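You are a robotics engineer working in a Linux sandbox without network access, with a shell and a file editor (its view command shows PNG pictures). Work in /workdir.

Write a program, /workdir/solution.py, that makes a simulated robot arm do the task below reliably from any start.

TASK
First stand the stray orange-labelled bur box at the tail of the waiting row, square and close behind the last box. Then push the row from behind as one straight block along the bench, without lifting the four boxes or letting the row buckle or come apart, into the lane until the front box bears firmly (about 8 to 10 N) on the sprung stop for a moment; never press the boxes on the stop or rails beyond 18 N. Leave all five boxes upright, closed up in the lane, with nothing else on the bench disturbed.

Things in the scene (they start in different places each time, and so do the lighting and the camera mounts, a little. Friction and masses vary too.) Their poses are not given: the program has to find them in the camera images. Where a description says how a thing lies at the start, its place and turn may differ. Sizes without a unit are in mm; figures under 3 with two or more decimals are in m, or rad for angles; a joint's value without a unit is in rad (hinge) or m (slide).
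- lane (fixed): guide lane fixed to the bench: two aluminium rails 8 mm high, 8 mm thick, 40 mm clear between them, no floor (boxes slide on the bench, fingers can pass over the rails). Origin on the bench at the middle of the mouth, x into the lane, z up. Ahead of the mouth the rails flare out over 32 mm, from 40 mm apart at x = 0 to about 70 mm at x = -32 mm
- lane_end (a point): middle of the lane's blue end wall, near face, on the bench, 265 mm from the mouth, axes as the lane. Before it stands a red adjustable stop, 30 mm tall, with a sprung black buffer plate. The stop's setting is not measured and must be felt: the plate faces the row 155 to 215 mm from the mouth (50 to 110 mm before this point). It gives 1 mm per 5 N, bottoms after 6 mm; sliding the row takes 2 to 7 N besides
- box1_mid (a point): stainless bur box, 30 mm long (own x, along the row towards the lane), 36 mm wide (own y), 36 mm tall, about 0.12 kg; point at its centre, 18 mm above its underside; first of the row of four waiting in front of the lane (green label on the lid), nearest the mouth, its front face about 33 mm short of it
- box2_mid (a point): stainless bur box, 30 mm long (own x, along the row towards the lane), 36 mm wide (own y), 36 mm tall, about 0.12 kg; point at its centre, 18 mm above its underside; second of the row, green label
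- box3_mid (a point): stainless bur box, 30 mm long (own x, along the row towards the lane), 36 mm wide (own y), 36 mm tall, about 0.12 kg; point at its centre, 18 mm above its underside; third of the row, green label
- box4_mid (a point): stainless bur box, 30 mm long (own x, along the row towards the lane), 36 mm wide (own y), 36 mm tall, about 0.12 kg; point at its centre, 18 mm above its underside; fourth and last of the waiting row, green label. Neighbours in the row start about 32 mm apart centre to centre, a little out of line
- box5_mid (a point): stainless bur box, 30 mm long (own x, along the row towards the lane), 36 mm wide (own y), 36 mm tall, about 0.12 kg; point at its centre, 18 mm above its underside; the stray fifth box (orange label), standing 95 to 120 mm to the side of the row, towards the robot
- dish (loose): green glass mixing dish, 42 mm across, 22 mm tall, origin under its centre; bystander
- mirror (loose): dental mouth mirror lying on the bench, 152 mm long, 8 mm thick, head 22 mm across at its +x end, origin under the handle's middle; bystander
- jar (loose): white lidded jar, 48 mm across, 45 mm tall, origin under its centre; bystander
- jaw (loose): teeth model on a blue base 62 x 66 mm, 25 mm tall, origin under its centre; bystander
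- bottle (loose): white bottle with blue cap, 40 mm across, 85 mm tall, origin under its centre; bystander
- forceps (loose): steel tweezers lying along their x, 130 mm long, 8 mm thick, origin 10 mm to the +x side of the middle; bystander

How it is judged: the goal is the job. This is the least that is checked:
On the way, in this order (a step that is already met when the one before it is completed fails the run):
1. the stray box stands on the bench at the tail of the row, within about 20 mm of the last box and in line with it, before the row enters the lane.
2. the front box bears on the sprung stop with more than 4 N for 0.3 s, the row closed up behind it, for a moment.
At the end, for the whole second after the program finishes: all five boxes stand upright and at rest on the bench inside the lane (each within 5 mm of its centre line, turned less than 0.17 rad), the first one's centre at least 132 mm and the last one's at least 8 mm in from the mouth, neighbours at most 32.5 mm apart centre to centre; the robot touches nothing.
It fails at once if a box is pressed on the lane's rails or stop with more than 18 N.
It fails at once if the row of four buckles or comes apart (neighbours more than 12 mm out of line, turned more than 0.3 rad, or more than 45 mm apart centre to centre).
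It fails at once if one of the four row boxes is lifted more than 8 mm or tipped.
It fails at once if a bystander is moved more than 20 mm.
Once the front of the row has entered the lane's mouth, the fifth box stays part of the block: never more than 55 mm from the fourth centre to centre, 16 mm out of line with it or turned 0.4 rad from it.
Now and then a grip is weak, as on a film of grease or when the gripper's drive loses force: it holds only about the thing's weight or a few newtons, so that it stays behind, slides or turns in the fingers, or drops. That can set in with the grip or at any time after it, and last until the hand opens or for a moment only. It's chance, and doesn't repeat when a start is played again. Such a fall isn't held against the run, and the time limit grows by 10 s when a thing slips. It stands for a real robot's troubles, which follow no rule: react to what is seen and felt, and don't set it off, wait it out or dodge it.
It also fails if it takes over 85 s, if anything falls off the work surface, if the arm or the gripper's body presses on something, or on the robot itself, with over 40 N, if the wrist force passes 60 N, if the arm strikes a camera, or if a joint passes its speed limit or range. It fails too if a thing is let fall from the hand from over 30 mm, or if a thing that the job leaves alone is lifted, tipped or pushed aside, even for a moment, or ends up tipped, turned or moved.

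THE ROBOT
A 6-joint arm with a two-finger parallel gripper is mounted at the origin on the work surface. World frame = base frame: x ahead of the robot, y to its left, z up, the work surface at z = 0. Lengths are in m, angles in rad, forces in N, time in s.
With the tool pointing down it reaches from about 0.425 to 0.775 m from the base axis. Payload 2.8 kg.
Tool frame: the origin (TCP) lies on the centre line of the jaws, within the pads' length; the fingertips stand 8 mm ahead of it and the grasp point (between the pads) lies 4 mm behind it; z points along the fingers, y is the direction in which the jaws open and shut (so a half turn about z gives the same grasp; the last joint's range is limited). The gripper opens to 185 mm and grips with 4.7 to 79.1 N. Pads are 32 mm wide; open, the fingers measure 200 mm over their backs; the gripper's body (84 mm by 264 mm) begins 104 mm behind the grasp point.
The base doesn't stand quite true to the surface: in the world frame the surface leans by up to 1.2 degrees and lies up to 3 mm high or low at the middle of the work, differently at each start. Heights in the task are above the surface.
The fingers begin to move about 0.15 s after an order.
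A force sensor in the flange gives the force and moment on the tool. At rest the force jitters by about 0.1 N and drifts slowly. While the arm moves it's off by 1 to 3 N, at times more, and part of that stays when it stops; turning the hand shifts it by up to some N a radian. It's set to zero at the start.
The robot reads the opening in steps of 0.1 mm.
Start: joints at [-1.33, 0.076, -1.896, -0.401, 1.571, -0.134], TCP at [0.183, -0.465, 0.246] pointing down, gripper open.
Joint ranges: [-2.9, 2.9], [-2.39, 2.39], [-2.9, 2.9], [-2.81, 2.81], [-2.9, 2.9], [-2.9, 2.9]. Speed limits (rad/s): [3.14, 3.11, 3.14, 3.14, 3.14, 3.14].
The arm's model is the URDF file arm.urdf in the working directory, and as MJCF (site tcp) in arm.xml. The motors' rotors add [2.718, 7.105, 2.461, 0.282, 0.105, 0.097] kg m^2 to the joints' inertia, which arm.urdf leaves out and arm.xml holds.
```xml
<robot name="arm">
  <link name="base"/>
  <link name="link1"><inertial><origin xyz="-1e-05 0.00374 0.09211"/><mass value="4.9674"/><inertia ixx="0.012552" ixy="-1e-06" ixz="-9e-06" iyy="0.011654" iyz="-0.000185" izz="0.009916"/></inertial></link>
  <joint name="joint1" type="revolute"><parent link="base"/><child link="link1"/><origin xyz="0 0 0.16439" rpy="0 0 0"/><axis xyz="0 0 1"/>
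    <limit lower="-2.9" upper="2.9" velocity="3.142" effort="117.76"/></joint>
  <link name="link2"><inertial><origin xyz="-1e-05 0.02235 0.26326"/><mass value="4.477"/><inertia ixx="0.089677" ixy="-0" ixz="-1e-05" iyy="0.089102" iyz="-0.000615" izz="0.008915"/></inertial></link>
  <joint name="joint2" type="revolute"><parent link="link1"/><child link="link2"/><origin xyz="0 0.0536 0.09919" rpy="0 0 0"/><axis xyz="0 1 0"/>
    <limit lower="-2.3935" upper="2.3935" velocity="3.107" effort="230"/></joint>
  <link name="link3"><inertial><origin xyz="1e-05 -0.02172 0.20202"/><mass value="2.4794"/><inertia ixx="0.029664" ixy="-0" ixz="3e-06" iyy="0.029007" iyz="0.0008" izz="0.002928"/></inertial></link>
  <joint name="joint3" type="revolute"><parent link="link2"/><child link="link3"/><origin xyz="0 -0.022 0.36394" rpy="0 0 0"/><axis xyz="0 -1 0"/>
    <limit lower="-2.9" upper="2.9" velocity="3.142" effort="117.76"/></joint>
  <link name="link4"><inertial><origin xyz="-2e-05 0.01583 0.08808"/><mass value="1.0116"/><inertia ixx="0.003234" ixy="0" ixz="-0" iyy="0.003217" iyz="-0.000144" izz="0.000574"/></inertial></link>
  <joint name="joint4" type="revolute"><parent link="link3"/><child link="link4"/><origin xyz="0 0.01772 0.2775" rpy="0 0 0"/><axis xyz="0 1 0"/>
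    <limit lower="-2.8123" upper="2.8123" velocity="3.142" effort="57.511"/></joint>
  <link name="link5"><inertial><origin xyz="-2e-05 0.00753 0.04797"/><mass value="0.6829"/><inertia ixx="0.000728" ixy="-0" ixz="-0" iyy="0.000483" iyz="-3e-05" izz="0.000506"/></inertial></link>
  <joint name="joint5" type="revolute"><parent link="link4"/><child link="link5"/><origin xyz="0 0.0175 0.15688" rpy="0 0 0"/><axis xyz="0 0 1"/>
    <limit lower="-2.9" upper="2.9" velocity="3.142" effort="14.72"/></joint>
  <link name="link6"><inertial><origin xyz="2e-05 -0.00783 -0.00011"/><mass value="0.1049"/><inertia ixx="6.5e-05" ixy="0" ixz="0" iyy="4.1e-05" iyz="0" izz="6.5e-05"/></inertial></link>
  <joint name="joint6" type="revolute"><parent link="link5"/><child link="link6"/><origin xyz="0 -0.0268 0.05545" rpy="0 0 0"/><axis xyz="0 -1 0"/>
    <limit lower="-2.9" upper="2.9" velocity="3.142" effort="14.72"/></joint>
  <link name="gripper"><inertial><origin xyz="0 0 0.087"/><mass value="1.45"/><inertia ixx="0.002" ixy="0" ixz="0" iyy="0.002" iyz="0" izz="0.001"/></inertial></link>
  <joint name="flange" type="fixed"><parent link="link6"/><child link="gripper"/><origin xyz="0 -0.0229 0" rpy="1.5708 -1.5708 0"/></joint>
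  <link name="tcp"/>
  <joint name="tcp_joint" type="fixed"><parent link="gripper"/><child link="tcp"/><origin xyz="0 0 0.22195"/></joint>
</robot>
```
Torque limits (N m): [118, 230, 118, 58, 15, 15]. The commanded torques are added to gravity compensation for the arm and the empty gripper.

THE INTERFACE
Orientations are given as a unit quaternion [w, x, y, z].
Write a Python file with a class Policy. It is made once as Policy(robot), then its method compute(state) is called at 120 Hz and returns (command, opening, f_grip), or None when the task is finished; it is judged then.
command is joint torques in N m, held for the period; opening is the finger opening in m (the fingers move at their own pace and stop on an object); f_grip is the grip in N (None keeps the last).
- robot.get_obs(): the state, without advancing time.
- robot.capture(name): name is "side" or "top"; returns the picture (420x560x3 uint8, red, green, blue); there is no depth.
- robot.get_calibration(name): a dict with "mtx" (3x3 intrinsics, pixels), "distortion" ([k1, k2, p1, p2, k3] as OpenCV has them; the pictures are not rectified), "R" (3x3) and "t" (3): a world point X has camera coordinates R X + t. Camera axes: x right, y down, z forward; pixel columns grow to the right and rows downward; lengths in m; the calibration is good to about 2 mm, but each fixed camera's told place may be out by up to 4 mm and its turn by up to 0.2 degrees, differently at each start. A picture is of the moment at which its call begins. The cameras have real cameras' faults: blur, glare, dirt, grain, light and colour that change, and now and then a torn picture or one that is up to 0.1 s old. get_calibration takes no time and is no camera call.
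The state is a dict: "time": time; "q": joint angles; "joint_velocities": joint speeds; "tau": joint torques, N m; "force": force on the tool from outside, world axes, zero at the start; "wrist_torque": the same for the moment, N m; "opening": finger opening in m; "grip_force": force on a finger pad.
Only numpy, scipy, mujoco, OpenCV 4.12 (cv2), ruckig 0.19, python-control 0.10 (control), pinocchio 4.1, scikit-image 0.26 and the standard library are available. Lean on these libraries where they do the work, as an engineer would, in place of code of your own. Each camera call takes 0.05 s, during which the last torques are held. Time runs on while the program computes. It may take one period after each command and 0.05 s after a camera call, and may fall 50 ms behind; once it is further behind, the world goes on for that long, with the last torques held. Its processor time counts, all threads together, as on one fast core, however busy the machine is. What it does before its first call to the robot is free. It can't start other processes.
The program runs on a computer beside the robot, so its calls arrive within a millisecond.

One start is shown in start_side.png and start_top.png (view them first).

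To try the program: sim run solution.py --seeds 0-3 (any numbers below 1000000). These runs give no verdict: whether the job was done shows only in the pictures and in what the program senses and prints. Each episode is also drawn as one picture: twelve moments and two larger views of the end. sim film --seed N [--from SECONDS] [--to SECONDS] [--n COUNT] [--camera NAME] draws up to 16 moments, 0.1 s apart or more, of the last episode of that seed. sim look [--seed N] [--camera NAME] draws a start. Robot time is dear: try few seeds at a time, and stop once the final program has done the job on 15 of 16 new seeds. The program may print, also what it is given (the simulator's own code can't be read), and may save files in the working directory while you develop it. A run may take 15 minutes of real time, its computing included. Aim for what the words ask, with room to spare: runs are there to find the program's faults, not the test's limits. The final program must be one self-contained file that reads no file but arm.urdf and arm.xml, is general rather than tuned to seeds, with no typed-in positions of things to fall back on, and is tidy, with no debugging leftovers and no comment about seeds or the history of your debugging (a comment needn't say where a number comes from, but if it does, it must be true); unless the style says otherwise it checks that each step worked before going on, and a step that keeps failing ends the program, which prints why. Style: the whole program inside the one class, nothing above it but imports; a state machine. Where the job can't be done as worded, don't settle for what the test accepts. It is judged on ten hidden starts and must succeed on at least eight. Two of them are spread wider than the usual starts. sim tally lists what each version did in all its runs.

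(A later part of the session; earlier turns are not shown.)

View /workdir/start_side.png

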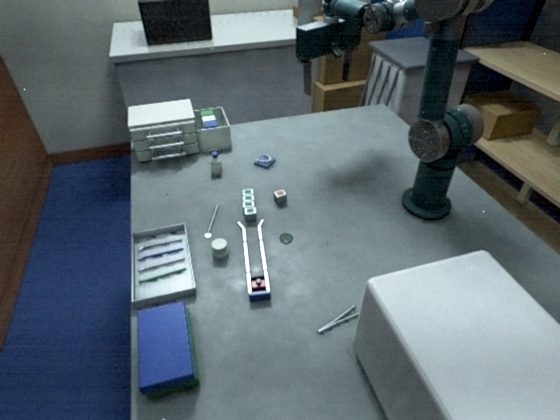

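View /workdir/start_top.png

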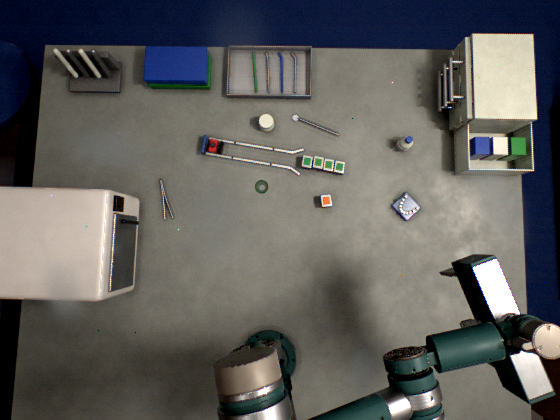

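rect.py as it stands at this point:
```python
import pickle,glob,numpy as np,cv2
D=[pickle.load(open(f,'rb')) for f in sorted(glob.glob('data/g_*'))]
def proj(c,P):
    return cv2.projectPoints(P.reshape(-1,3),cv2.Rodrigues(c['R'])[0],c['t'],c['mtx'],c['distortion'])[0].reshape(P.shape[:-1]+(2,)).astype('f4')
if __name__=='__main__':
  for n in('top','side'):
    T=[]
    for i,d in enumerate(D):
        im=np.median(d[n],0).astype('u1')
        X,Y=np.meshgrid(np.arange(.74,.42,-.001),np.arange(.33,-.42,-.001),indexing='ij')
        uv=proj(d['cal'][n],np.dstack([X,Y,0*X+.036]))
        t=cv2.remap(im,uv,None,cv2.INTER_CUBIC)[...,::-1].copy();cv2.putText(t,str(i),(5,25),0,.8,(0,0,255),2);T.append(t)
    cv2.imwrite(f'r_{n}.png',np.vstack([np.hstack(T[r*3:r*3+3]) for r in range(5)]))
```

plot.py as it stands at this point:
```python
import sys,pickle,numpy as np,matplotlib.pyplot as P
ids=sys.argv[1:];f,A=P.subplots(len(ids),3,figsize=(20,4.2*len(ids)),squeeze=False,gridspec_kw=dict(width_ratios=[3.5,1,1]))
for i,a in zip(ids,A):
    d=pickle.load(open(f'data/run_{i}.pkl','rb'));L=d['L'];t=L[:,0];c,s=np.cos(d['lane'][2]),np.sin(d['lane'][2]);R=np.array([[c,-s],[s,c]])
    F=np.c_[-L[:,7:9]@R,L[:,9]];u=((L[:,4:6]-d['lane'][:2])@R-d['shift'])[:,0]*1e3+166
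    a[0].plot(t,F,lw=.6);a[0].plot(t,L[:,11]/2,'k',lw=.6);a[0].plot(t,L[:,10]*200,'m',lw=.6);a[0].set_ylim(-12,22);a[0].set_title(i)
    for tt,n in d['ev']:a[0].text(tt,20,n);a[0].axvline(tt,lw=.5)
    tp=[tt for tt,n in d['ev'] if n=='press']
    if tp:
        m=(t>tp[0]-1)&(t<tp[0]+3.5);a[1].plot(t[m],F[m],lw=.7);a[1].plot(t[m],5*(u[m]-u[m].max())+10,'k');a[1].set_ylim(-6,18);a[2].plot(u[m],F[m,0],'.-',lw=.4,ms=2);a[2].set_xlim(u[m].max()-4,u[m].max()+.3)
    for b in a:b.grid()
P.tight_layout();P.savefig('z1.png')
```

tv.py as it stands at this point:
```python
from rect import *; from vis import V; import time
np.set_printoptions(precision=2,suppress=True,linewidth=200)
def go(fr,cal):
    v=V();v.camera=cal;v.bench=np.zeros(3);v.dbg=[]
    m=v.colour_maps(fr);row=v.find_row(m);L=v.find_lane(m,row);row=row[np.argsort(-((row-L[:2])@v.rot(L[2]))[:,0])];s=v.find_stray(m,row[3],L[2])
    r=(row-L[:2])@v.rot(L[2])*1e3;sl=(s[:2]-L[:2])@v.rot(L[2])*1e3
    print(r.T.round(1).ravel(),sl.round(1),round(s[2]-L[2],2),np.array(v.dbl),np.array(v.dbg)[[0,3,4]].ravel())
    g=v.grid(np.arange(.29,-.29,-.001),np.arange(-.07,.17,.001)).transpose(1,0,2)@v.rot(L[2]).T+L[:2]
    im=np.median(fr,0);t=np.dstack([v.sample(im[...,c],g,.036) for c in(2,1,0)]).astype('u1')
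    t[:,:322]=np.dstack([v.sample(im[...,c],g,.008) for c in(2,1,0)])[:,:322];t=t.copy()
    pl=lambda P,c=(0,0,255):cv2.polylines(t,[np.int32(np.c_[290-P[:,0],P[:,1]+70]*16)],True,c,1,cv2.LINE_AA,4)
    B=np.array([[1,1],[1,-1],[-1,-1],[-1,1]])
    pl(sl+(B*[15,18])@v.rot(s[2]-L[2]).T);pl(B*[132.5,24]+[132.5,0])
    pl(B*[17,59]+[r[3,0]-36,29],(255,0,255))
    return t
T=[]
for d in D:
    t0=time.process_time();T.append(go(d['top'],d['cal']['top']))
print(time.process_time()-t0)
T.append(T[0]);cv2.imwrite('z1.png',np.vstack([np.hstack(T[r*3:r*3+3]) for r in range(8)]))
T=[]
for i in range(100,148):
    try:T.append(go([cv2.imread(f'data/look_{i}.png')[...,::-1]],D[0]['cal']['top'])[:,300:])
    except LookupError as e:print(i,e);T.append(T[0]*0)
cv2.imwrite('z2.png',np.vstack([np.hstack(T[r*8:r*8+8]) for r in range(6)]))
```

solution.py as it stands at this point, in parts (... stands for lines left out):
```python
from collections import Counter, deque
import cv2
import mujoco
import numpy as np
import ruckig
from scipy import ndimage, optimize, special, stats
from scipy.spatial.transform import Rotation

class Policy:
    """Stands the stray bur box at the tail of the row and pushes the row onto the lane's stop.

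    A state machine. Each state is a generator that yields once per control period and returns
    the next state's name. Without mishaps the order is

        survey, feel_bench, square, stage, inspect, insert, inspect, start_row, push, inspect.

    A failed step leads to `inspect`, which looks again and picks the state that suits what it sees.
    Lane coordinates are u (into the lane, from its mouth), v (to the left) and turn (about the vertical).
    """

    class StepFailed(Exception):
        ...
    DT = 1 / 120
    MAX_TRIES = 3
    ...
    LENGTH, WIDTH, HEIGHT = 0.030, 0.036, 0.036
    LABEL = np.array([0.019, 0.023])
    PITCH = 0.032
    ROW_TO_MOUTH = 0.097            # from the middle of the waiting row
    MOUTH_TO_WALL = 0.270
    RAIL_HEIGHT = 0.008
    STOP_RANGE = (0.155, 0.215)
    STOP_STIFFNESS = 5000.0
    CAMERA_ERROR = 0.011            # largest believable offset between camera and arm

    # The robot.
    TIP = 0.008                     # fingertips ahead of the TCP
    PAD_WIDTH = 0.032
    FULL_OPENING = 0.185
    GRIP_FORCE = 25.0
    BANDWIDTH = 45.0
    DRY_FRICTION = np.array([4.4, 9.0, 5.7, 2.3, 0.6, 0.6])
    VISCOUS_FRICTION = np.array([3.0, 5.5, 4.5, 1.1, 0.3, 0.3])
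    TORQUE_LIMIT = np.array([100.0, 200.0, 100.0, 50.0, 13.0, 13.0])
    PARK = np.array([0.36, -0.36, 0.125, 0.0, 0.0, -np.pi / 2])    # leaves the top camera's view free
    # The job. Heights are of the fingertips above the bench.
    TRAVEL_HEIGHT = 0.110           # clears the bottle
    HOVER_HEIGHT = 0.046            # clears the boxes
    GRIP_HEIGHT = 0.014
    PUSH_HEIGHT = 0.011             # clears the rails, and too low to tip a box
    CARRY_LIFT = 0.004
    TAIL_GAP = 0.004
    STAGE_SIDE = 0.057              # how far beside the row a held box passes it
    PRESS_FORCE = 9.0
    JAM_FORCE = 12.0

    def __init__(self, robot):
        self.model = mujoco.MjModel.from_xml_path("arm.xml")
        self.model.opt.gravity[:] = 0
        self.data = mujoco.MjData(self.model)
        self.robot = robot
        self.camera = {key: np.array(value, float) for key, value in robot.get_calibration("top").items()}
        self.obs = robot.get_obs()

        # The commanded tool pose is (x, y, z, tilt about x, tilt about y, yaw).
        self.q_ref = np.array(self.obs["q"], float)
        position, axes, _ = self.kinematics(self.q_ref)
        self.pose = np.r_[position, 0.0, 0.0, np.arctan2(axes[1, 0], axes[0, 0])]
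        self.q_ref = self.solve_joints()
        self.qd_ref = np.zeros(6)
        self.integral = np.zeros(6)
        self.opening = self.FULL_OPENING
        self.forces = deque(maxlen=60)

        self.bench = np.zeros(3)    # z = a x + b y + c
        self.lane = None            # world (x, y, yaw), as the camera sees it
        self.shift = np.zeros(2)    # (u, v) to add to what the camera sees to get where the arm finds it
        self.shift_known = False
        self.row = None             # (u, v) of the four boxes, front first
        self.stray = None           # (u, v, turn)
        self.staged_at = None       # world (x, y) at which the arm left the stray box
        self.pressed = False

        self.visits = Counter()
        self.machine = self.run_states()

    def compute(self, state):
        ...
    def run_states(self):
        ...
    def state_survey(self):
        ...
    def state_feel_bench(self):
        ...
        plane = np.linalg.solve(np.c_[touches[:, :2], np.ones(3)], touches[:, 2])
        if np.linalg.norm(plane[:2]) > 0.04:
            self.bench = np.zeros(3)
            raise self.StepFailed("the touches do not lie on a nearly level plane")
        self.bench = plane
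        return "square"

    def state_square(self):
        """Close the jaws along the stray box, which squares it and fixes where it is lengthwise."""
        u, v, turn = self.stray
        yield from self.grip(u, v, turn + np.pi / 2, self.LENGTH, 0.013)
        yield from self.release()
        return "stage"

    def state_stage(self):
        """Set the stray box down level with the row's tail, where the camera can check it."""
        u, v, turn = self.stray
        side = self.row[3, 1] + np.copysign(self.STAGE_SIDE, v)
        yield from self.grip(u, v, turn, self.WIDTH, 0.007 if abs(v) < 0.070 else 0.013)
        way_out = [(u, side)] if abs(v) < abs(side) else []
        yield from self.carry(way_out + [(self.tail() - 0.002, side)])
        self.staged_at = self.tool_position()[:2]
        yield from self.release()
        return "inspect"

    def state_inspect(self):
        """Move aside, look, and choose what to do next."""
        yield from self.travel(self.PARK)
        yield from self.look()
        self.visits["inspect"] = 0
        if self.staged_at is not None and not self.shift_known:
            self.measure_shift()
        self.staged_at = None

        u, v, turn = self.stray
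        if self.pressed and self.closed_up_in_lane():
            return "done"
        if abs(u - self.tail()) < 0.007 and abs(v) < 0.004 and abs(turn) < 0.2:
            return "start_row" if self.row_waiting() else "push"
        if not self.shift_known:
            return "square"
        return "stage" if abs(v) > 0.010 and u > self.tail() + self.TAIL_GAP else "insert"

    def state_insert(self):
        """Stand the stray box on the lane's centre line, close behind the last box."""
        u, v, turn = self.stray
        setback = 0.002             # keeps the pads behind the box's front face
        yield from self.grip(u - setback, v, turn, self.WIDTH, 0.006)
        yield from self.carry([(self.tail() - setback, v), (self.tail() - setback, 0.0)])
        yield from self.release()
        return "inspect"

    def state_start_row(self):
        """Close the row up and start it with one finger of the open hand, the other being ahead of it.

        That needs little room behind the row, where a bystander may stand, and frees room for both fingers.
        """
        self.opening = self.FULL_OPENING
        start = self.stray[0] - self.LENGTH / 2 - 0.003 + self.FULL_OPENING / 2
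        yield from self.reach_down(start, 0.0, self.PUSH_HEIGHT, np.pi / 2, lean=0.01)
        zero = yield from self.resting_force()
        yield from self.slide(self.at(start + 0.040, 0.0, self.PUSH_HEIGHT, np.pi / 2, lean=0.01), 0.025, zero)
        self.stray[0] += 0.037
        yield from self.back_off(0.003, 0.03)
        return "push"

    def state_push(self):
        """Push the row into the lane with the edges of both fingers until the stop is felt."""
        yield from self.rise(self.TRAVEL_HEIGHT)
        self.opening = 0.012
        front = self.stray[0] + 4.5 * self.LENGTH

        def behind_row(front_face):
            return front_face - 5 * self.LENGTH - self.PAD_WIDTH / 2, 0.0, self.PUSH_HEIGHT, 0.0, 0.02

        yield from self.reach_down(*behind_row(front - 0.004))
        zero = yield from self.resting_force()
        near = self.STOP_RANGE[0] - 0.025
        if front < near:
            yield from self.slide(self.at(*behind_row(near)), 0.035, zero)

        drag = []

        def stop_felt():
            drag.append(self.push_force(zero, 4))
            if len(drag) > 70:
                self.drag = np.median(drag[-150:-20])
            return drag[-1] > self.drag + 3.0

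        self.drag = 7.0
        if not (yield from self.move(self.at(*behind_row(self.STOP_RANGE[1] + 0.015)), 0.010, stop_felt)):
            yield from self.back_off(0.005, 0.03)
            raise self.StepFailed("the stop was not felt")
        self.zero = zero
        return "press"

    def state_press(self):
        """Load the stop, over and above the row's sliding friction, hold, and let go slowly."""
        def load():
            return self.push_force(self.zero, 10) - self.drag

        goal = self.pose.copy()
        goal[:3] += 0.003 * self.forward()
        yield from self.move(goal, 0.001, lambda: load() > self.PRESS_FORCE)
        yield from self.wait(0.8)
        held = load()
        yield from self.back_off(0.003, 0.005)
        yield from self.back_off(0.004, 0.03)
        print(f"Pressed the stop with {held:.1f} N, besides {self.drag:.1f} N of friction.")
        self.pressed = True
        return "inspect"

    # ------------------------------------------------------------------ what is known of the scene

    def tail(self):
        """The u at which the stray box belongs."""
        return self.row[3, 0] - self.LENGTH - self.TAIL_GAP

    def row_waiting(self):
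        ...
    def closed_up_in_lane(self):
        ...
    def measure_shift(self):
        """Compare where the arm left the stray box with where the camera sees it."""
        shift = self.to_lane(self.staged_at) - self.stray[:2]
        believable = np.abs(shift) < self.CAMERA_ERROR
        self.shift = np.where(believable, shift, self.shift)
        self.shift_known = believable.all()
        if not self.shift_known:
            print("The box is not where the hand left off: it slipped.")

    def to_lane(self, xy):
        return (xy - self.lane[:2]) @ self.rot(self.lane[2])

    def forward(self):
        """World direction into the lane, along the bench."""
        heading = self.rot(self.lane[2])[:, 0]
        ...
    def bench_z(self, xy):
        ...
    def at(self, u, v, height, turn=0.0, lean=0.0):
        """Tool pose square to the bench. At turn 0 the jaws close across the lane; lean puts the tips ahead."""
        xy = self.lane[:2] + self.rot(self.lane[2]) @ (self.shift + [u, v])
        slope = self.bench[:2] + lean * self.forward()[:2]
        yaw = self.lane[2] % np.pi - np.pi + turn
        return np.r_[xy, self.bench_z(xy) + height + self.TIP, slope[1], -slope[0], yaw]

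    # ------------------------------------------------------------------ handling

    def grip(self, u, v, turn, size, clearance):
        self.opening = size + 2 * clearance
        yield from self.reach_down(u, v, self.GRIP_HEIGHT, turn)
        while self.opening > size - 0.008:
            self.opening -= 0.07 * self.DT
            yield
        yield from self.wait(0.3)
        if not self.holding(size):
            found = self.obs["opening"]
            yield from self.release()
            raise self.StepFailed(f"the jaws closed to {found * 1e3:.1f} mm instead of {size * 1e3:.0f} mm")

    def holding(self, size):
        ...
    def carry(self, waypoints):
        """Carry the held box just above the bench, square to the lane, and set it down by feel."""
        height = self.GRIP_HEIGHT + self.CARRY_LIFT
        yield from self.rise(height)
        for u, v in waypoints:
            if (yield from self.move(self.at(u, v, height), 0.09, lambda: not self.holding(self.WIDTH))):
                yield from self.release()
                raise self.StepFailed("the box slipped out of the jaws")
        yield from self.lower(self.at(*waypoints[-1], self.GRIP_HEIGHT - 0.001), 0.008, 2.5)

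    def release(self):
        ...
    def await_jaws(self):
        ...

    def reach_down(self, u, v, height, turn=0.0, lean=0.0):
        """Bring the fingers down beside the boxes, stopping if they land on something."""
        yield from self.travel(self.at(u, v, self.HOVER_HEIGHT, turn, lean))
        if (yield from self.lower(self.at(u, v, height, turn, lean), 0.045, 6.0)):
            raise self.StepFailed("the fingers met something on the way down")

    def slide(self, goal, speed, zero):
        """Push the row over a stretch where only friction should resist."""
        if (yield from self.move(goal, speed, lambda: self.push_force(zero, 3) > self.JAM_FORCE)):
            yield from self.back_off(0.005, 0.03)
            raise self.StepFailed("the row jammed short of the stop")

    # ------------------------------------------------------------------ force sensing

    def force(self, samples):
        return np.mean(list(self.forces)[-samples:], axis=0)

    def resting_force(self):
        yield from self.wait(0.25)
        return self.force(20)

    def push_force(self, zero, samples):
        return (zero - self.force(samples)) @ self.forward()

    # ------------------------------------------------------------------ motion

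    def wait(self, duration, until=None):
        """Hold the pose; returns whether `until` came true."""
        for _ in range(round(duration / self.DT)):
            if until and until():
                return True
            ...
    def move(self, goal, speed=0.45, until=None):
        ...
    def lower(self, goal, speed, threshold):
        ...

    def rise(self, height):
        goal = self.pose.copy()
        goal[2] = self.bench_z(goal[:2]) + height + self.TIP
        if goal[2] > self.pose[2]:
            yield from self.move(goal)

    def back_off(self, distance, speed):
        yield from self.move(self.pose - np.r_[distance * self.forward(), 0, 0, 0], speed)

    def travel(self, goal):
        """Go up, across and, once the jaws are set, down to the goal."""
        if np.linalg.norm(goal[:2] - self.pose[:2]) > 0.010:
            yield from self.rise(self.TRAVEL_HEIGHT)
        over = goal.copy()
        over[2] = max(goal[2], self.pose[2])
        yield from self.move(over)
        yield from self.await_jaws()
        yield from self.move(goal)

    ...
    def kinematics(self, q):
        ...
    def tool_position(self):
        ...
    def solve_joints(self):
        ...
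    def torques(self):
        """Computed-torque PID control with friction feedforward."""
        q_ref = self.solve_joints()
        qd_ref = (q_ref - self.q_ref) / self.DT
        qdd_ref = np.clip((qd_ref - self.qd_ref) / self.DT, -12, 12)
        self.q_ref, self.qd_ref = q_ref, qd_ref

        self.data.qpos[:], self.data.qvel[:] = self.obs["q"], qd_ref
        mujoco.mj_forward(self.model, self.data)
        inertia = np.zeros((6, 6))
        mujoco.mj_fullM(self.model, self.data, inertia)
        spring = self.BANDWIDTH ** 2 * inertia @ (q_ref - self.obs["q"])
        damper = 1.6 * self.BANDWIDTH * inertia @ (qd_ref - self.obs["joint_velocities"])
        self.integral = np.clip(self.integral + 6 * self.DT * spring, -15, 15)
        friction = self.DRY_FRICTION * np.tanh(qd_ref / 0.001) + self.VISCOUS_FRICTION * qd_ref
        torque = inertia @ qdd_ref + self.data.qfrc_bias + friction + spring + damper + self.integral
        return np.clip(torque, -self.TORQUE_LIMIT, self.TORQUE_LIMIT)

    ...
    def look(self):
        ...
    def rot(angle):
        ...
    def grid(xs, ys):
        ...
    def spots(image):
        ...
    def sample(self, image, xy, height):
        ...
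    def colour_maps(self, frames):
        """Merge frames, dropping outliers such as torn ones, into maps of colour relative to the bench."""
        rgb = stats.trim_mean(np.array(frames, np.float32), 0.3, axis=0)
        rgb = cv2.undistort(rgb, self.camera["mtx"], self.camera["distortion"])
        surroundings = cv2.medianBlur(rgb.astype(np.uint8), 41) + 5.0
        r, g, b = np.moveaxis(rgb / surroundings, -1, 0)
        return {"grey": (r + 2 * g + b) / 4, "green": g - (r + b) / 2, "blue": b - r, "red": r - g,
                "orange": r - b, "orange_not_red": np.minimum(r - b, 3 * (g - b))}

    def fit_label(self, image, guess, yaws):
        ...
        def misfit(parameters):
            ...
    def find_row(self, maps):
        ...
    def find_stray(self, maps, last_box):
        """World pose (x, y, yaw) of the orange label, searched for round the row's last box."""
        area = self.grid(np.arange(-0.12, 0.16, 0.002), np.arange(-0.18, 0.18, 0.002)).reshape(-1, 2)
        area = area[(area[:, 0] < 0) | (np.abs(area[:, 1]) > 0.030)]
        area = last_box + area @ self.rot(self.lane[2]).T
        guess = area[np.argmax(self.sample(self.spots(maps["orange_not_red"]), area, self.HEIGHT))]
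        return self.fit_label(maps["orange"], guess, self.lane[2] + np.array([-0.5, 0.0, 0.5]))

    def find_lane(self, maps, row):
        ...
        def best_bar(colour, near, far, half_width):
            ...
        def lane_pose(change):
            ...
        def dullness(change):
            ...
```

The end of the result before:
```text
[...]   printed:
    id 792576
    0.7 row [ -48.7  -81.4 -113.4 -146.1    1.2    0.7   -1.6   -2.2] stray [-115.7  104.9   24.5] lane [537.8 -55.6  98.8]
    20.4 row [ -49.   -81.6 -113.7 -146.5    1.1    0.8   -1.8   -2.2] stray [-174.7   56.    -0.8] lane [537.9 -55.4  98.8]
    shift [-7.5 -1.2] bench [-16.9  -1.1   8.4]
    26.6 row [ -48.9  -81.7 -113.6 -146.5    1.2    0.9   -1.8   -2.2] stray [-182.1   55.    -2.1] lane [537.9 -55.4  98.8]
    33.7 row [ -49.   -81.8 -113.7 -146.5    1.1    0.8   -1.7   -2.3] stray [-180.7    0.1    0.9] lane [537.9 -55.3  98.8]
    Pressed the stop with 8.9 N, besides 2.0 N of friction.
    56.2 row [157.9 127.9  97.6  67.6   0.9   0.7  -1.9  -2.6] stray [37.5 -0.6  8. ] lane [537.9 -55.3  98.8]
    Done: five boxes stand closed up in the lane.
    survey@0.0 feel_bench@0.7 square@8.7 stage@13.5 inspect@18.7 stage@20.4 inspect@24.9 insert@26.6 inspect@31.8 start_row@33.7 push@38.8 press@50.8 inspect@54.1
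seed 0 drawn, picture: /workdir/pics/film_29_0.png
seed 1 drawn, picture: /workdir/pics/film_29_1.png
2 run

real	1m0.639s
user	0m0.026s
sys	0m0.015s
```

```bash
cd /workdir; python plot.py 321208 792576; cat > ends.py <<'E'
import sys,pickle,numpy as np,cv2
from solution import Policy
T=[]
for i in sys.argv[1:]:
    d=pickle.load(open(f'data/run_{i}.pkl','rb'));v=Policy.__new__(Policy);v.camera=d['cam'];v.bench=d['bench'];L=d['lane']
    g=v.grid(np.arange(.3,-.36,-.001),np.arange(-.13,.16,.001)).transpose(1,0,2)@v.rot(L[2]).T+L[:2]
    r=np.hstack([np.dstack([v.sample(im[...,c].astype('f4'),g,.036) for c in(2,1,0)]).astype('u1') for im in (d['ims'][0],d['ims'][-2],d['ims'][-1])]).copy()
    cv2.putText(r,i,(5,25),0,.8,(0,0,255),2);T.append(r)
cv2.imwrite('z2.png',np.vstack(T))
E
python ends.py 321208 792576
```

View /workdir/z1.png

View /workdir/z2.png

View /workdir/pics/film_29_1.png

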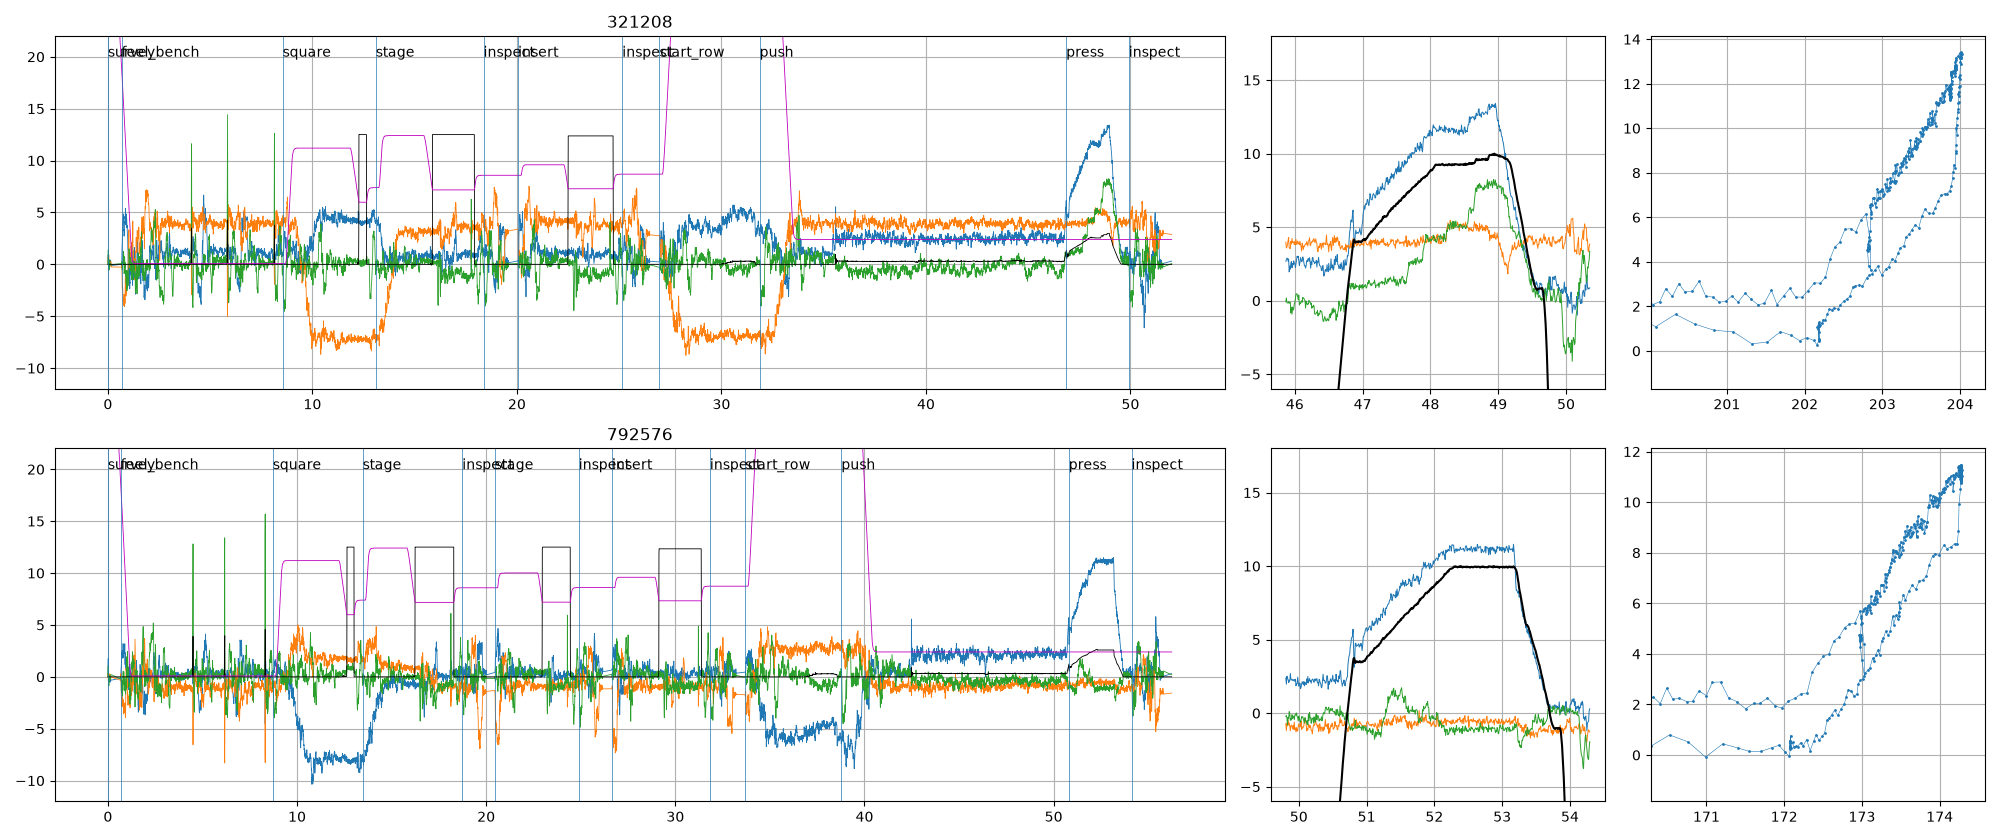

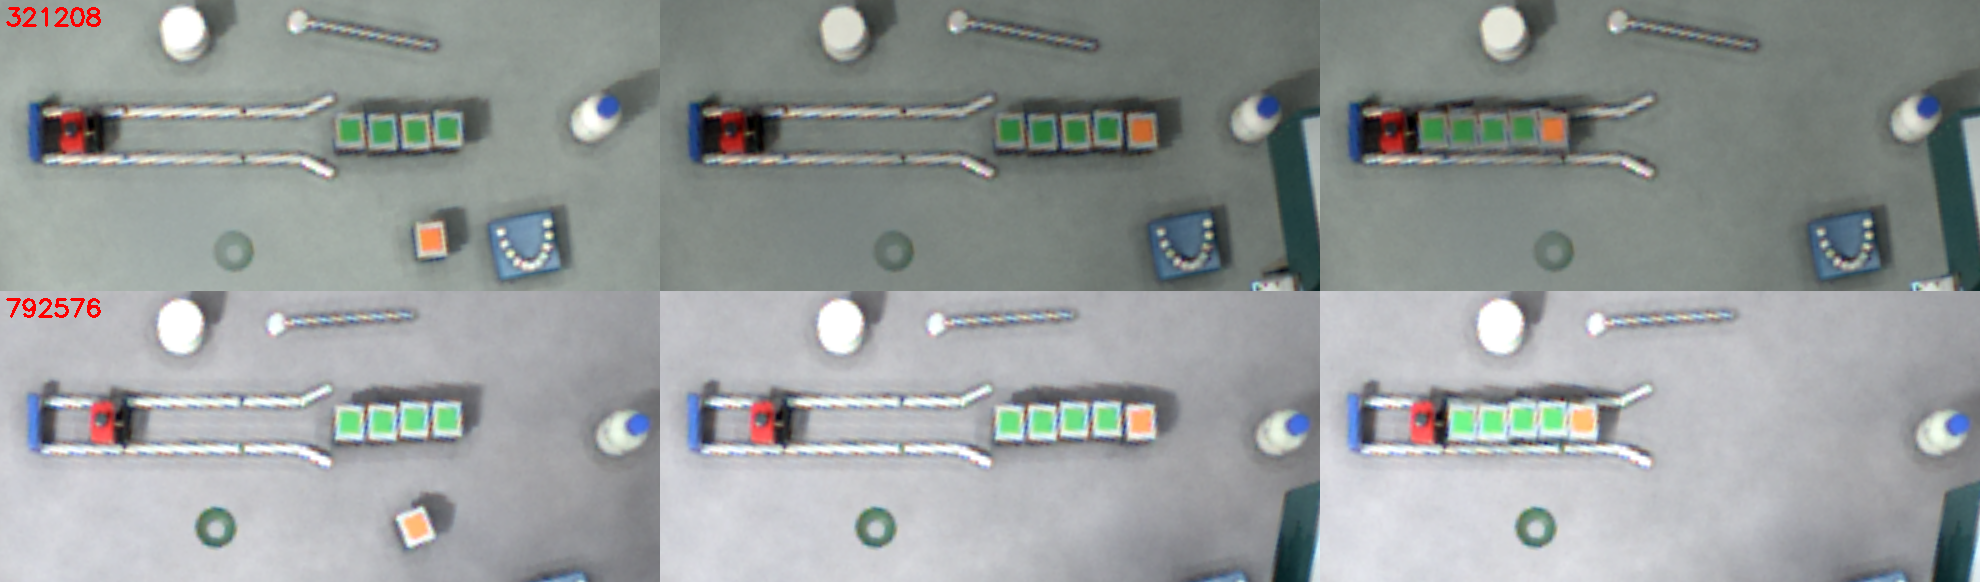

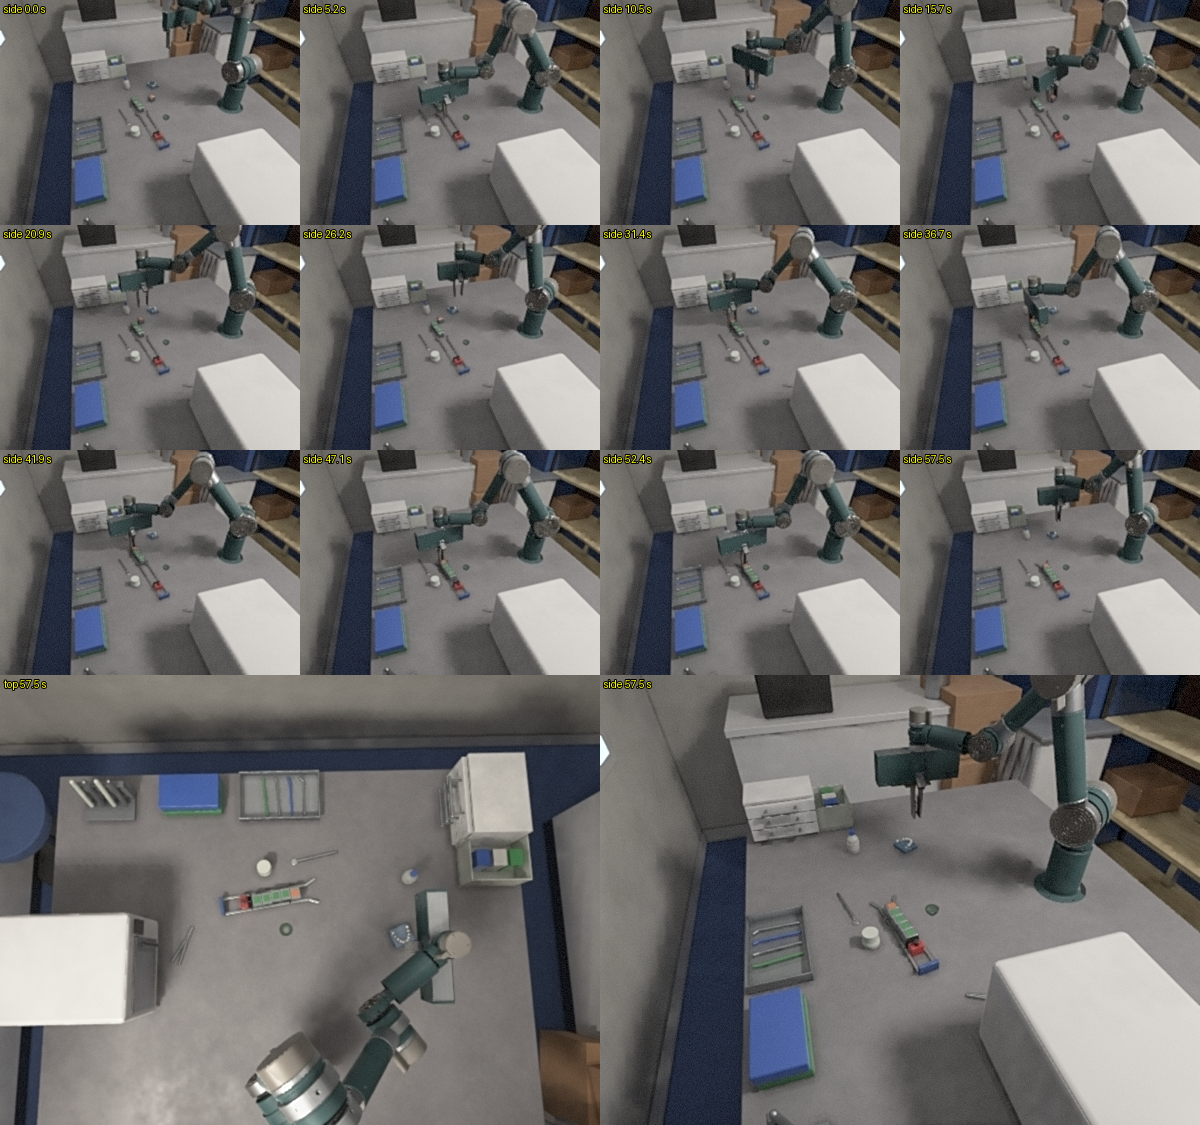

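```bash
cd /workdir; cat > ed.py <<'E'
s=open('solution.py').read()
def R(a,b):
    global s
    assert s.count(a)==1,(s.count(a),a);s=s.replace(a,b)
def B(a,z,b):
    global s
    i=s.index(a);j=s.index(z,i);s=s[:i]+b+s[j:]
R("inspect, start_row, push, inspect.","inspect,\n        start_row, push, feel_stop, press, inspect.")
R("    STOP_STIFFNESS = 5000.0\n","    LEAST_DRAG = 2.0                # of the sliding row\n")
R("CAMERA_ERROR = 0.011            # largest believable offset","CAMERA_ERROR = 0.014            # allowance for the offset")
R("STAGE_SIDE = 0.057","STAGE_SIDE = 0.055")
R("PRESS_FORCE = 9.0","PRESS_FORCE = 8.7")
R("self.shift_known = False\n","self.shift_known = np.zeros(2, bool)\n")
R("""        self.staged_at = None       # world (x, y) at which the arm left the stray box
""","""        self.left_at = None         # where the hand left the stray box, and which of u and v are certain
        self.force_zero = None      # sensor reading just before a push
        self.drag = self.LEAST_DRAG
""")
R("[], 0.011","[], 0.013")
B("    def state_square","    def state_insert",'''    def state_square(self):
        """Close the jaws along the stray box, which squares it and fixes where it is lengthwise."""
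        u, v, turn = self.stray
        yield from self.grip(u, v, turn + np.pi / 2, self.LENGTH, self.CAMERA_ERROR)
        yield from self.release()
        if not self.shift_known[1]:
            return "stage"
        self.left_at = self.tool_position()[:2], [True, False]
        return "inspect"

    def state_stage(self):
        """Set the stray box down level with the row's tail, where the camera can check it."""
        u, v, turn = self.stray
        side = self.row[3, 1] + np.copysign(self.STAGE_SIDE, v)
        yield from self.grip(u, v, turn, self.WIDTH, 0.007 if abs(v) < 0.070 else self.CAMERA_ERROR)
        way_out = [(u, side)] if abs(v) < abs(side) else []
        held_firmly = yield from self.carry(way_out + [(self.tail() - 0.002, side)])
        self.left_at = self.tool_position()[:2], [held_firmly, True]
        yield from self.release()
        return "inspect"

    def state_inspect(self):
        """Move aside, look, and choose what to do next."""
        yield from self.travel(self.PARK)
        yield from self.look()
        self.visits["inspect"] = 0
        if self.left_at:
            self.measure_shift()

        u, v, turn = self.stray
        if self.pressed and self.closed_up_in_lane():
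            return "done"
        if not self.shift_known.all():
            return "square"
        if abs(u - self.tail()) < 0.007 and abs(v) < 0.004 and abs(turn) < 0.25:
            return "start_row" if self.row_waiting() else "push"
        clears_row = u < self.tail() + self.TAIL_GAP - 0.001
        return "insert" if clears_row or abs(v) < 0.010 else "stage"

''')
B("        zero = yield from self.resting_force()\n        yield from self.slide(self.at(start","        self.stray[0] +=","""        yield from self.zero_force()
        yield from self.slide(self.at(start + 0.040, 0.0, self.PUSH_HEIGHT, np.pi / 2, lean=0.01), 0.025)
""")
B("    def state_push","    # ------------------------------------------------------------------ what is",'''    def state_push(self):
        """Push the row into the lane with the edges of both fingers, to a little short of the nearest stop."""
        yield from self.rise(self.TRAVEL_HEIGHT)
        self.opening = 0.012
        front, goal = self.stray[0] + 4.5 * self.LENGTH, self.STOP_RANGE[0] - 0.025
        yield from self.reach_down(*self.behind_row(front - 0.004))
        yield from self.zero_force()
        if front < goal:
            yield from self.slide(self.at(*self.behind_row(goal)), 0.035)
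        return "feel_stop"

    def state_feel_stop(self):
        """Go on slowly, measuring the row's drag, until the force rises clearly above it."""
        history = []

        def stop_felt():
            history.append(self.push_force(4))
            if len(history) < 150:
                return history[-1] > self.drag + 7.0
            self.drag = np.median(history[-120:-20])
            return history[-1] > self.drag + 3.0

        if not (yield from self.move(self.at(*self.behind_row(self.STOP_RANGE[1] + 0.015)), 0.010, stop_felt)):
            yield from self.back_off(0.005, 0.03)
            raise self.StepFailed("the stop was not felt")
        return "press"

    def state_press(self):
        """Load the stop, over and above the row's drag, hold, and let the spring out slowly."""
        def load():
            return self.push_force(10) - self.drag

        if not (yield from self.move(self.ahead(0.0025), 0.001, lambda: load() > self.PRESS_FORCE)):
            return "feel_stop"
        yield from self.wait(0.8)
        print(f"Held {load():.1f} N on the stop, besides {self.drag:.1f} N of drag.")
        self.pressed = load() > 6.0
        yield from self.back_off(0.003, 0.005)
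        yield from self.back_off(0.004, 0.03)
        return "inspect"

''')
B("        shift = self.to_lane(self.staged_at)","    def to_lane",'''        (position, certain), self.left_at = self.left_at, None
        shift = self.to_lane(position) - self.stray[:2]
        learnt = ~self.shift_known & certain & (np.abs(shift) < self.CAMERA_ERROR)
        self.shift[learnt] = shift[learnt]
        self.shift_known |= learnt

''')
R("    # ------------------------------------------------------------------ handling\n",'''    def behind_row(self, front_face):
        """Arguments of `at` that put the fingers' edges behind a closed row whose front face is at this u."""
        return front_face - 5 * self.LENGTH - self.PAD_WIDTH / 2, 0.0, self.PUSH_HEIGHT, 0.0, 0.02

    # ------------------------------------------------------------------ handling
''')
R('''    def grip(self, u, v, turn, size, clearance):
''','''    def grip(self, u, v, turn, size, clearance):
        """Reach down round the box, close gently, and check that the jaws stop at its size."""
''')
R('''and set it down by feel."""''','''and set it down by feel.

        Returns whether it met the bench at the height it was picked up from, so has not slid in the jaws.
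        """''')
R("""        yield from self.lower(self.at(*waypoints[-1], self.GRIP_HEIGHT - 0.001), 0.008, 2.5)
""","""        landed = yield from self.lower(self.at(*waypoints[-1], self.GRIP_HEIGHT - 0.0015), 0.008, 2.5)
        slid = self.tool_position()[2] - self.at(*waypoints[-1], self.GRIP_HEIGHT)[2]
        held_firmly = landed and slid < 0.0015
        if not held_firmly:
            print("The box seems to have slid in the jaws.")
        return held_firmly
""")
R("def slide(self, goal, speed, zero)","def slide(self, goal, speed)")
R("self.push_force(zero, 3)","self.push_force(3)")
B("    def resting_force","    # ------------------------------------------------------------------ motion",'''    def zero_force(self):
        yield from self.wait(0.25)
        self.force_zero = self.force(20)

    def push_force(self, samples):
        return (self.force_zero - self.force(samples)) @ self.forward()

''')
B("    def back_off","    def travel",'''    def ahead(self, distance):
        return self.pose + np.r_[distance * self.forward(), 0, 0, 0]

    def back_off(self, distance, speed):
        yield from self.move(self.ahead(-distance), speed)

''')
R("""        self.integral = np.clip(""","""        if np.abs(qd_ref).max() > 1e-5:     # integrating at rest would make the joints stick and slip
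            self.integral = np.clip(""")
open('solution.py','w').write(s)
E
python ed.py
cat >> devtail.py <<'E'
    def carry(s,w):
        r=yield from super().carry(w)
        print('  setdown %.2f'%(1e3*(s.tool_position()[2]-s.at(*w[-1],s.GRIP_HEIGHT)[2])),r,'grip %.1f'%s.obs['grip_force']);return r
E
cat > tv.py <<'E'
from rect import *; from solution import Policy
np.set_printoptions(precision=2,suppress=True,linewidth=200)
def go(fr,cal):
    v=Policy.__new__(Policy);v.camera=cal;v.bench=np.zeros(3)
    m=v.colour_maps(fr);row=v.find_row(m);v.lane=L=v.find_lane(m,row);row=row[np.argsort(-v.to_lane(row)[:,0])];s=v.find_stray(m,row[3])
    return np.r_[v.to_lane(row).mean(0)*1e3,v.to_lane(s[:2])*1e3,(s[2]-L[2]+np.pi/4)%(np.pi/2)-np.pi/4,L,v.sample(v.spots(m['orange_not_red']),s[None,:2],.036),v.sample(v.spots(m['green']),row,.036).min()]
A=np.array([go(d['top'],d['cal']['top']) for d in D]+[go([cv2.imread(f'data/look_{i}.png')[...,::-1]],D[0]['cal']['top']) for i in range(100,148)])
print(np.sort(A,0)[[0,1,2,35,-3,-2,-1]])
E
python tv.py; cat solution.py devtail.py > dev.py; sim run dev.py --seeds 9,105,126,137
```

```text
[[-101.99   -5.39 -140.77 -116.33   -0.41    0.49   -0.28    1.4     0.18    0.09]
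 [-101.62   -2.51 -136.67   98.94   -0.39    0.49   -0.16    1.41    0.21    0.11]
 [-101.23   -1.99 -136.15   98.94   -0.37    0.49   -0.13    1.41    0.23    0.11]
 [ -98.02    0.07  -98.84  106.22    0.02    0.55   -0.01    1.56    0.54    0.25]
 [ -95.01    1.96  -54.06  114.7     0.36    0.61    0.17    1.77    0.78    0.34]
 [ -94.4     2.19  -53.75  115.17    0.41    0.62    0.17    1.77    0.81    0.35]
 [ -87.2     2.54  -53.74  116.25    0.42    0.63    0.18    4.87    0.85    0.37]]
seed 9: ran (53.52 s, 0.49 s of it while the program computed)
  peaks (forces smoothed over 0.04 s; joint_speed as a share of its limit): {'wrist_N': 10.43, 'joint_speed': 0.58}
  printed:
    id 282494
    0.7 row [ -47.8  -81.  -113.  -145.9    1.3   -1.3    1.8   -2.8] stray [-71.2 113.6  16.8] lane [ 516.8 -135.1   94.9]
      setdown -0.04 True grip 25.0
    20.8 row [ -48.1  -80.9 -113.  -145.4    1.1   -1.1    2.    -2.6] stray [-181.9   46.6   -1. ] lane [ 516.8 -135.    94.9]
    shift [-0.1  5.6] bench [-12.6  -7.4   5.4]
      setdown -0.00 True grip 24.9
    27.5 row [ -48.   -81.  -113.1 -145.5    1.3   -1.1    2.    -2.8] stray [-178.2    0.6   -1.3] lane [ 516.8 -135.    94.9]
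    Held 8.5 N on the stop, besides 1.8 N of drag.
    52.2 row [182.7 152.8 122.8  92.6   2.   -0.5   2.4  -1.5] stray [62.7  0.1  3.8] lane [ 516.8 -135.    94.9]
    Done: five boxes stand closed up in the lane.
    survey@0.0 feel_bench@0.7 square@8.6 stage@13.3 inspect@19.1 insert@20.8 inspect@25.7 start_row@27.5 push@32.6 feel_stop@40.2 press@47.0 inspect@50.2
seed 105: ran (61.65 s, 0.61 s of it while the program computed)
  peaks (forces smoothed over 0.04 s; joint_speed as a share of its limit): {'wrist_N': 10.76, 'joint_speed': 0.55}
  printed:
    id 009131
    0.7 row [ -48.3  -80.7 -113.4 -145.9    1.6   -0.3   -2.6   -0.7] stray [-86.  110.9  -4.5] lane [549.7 165.9  89.5]
      setdown 0.06 True grip 25.0
    21.5 row [ -49.1  -81.4 -114.1 -146.5    1.6   -0.3   -2.7   -0.9] stray [-176.2   47.8   -2. ] lane [549.4 166.4  89.5]
    shift [-6.3  5.9] bench [-9.6 -1.4  7.6]
      setdown 0.01 True grip 25.0
    28.7 row [ -49.   -81.3 -113.9 -146.3    1.5   -0.3   -2.7   -1. ] stray [-183.1   54.1    3. ] lane [549.3 166.3  89.4]
    shift [-6.3  5.9] bench [-9.6 -1.4  7.6]
    The box seems to have slid in the jaws.
      setdown -1.50 False grip 4.5
    36.7 row [ -49.1  -81.4 -114.1 -146.4    1.6   -0.3   -2.7   -0.9] stray [-179.5    0.5   -1.9] lane [549.4 166.4  89.5]
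    Held 8.6 N on the stop, besides 1.9 N of drag.
    60.4 row [163.4 133.1 103.   73.3   2.6   0.6  -0.9  -0.9] stray [42.1  0.8  1.5] lane [549.4 166.4  89.5]
    Done: five boxes stand closed up in the lane.
    survey@0.0 feel_bench@0.7 square@9.2 stage@13.6 inspect@19.3 stage@21.5 inspect@26.6 insert@28.7 inspect@34.6 start_row@36.7 push@41.8 feel_stop@49.5 press@54.5 inspect@57.7
seed 126: ran (50.6 s, 0.46 s of it while the program computed)
  peaks (forces smoothed over 0.04 s; joint_speed as a share of its limit): {'wrist_N': 9.89, 'joint_speed': 0.55}
  printed:
    id 626393
    0.7 row [ -49.1  -81.5 -114.  -146.6    2.5    2.2   -1.9   -0.3] stray [-53.8 113.3  -9.9] lane [563.  -21.7  99.4]
      setdown 0.02 True grip 25.0
    21.0 row [ -49.2  -81.5 -114.  -146.4    2.5    2.3   -1.9   -0.4] stray [-186.    53.8   -0.4] lane [563.  -21.6  99.3]
    shift [3.3 0.4] bench [ -1.2 -14.    0. ]
      setdown 0.02 True grip 25.0
    28.1 row [ -49.2  -81.5 -114.  -146.5    2.6    2.4   -1.9   -0.3] stray [-178.6   -0.2   -9.3] lane [563.  -21.6  99.3]
    Held 8.8 N on the stop, besides 1.4 N of drag.
    49.3 row [147.1 117.   86.9  57.1   2.3   2.   -1.3   0.2] stray [25.7 -0.1  0.7] lane [563.  -21.6  99.3]
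    Done: five boxes stand closed up in the lane.
    survey@0.0 feel_bench@0.7 square@8.8 stage@13.2 inspect@19.2 insert@21.0 inspect@26.2 start_row@28.1 push@33.2 feel_stop@40.8 press@44.0 inspect@47.1
seed 137: ran (52.06 s, 0.44 s of it while the program computed)
  peaks (forces smoothed over 0.04 s; joint_speed as a share of its limit): {'wrist_N': 9.57, 'joint_speed': 0.55}
  printed:
    id 213398
    0.7 row [ -49.3  -81.4 -114.  -146.8    1.     2.7   -1.4    3.2] stray [-60.5 106.2 -12.3] lane [ 535.7 -132.4   92.3]
      setdown 0.05 True grip 25.0
    20.7 row [ -49.2  -81.3 -113.8 -146.6    1.     2.8   -1.4    3.3] stray [-181.2   59.6    0.2] lane [ 535.6 -132.5   92.2]
    shift [-1.7 -1.7] bench [ 6.4 -6.5 -4.2]
      setdown 0.05 True grip 25.0
    27.5 row [ -49.1  -81.2 -113.8 -146.6    1.     2.8   -1.4    3.3] stray [-180.7   -0.4   -1.1] lane [ 535.6 -132.5   92.2]
    Held 8.5 N on the stop, besides 1.2 N of drag.
    50.8 row [167.4 137.3 107.5  77.6   1.7   3.1  -0.8   3.2] stray [48.2  0.8 -0.8] lane [ 535.6 -132.5   92.2]
    Done: five boxes stand closed up in the lane.
    survey@0.0 feel_bench@0.7 square@8.6 stage@13.0 inspect@19.0 insert@20.7 inspect@25.7 start_row@27.5 push@32.5 feel_stop@40.3 press@45.6 inspect@48.8
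seed 9 drawn, picture: /workdir/pics/film_33_9.png
seed 105 drawn, picture: /workdir/pics/film_33_105.png
seed 126 drawn, picture: /workdir/pics/film_33_126.png
seed 137 drawn, picture: /workdir/pics/film_33_137.png
4 run
```

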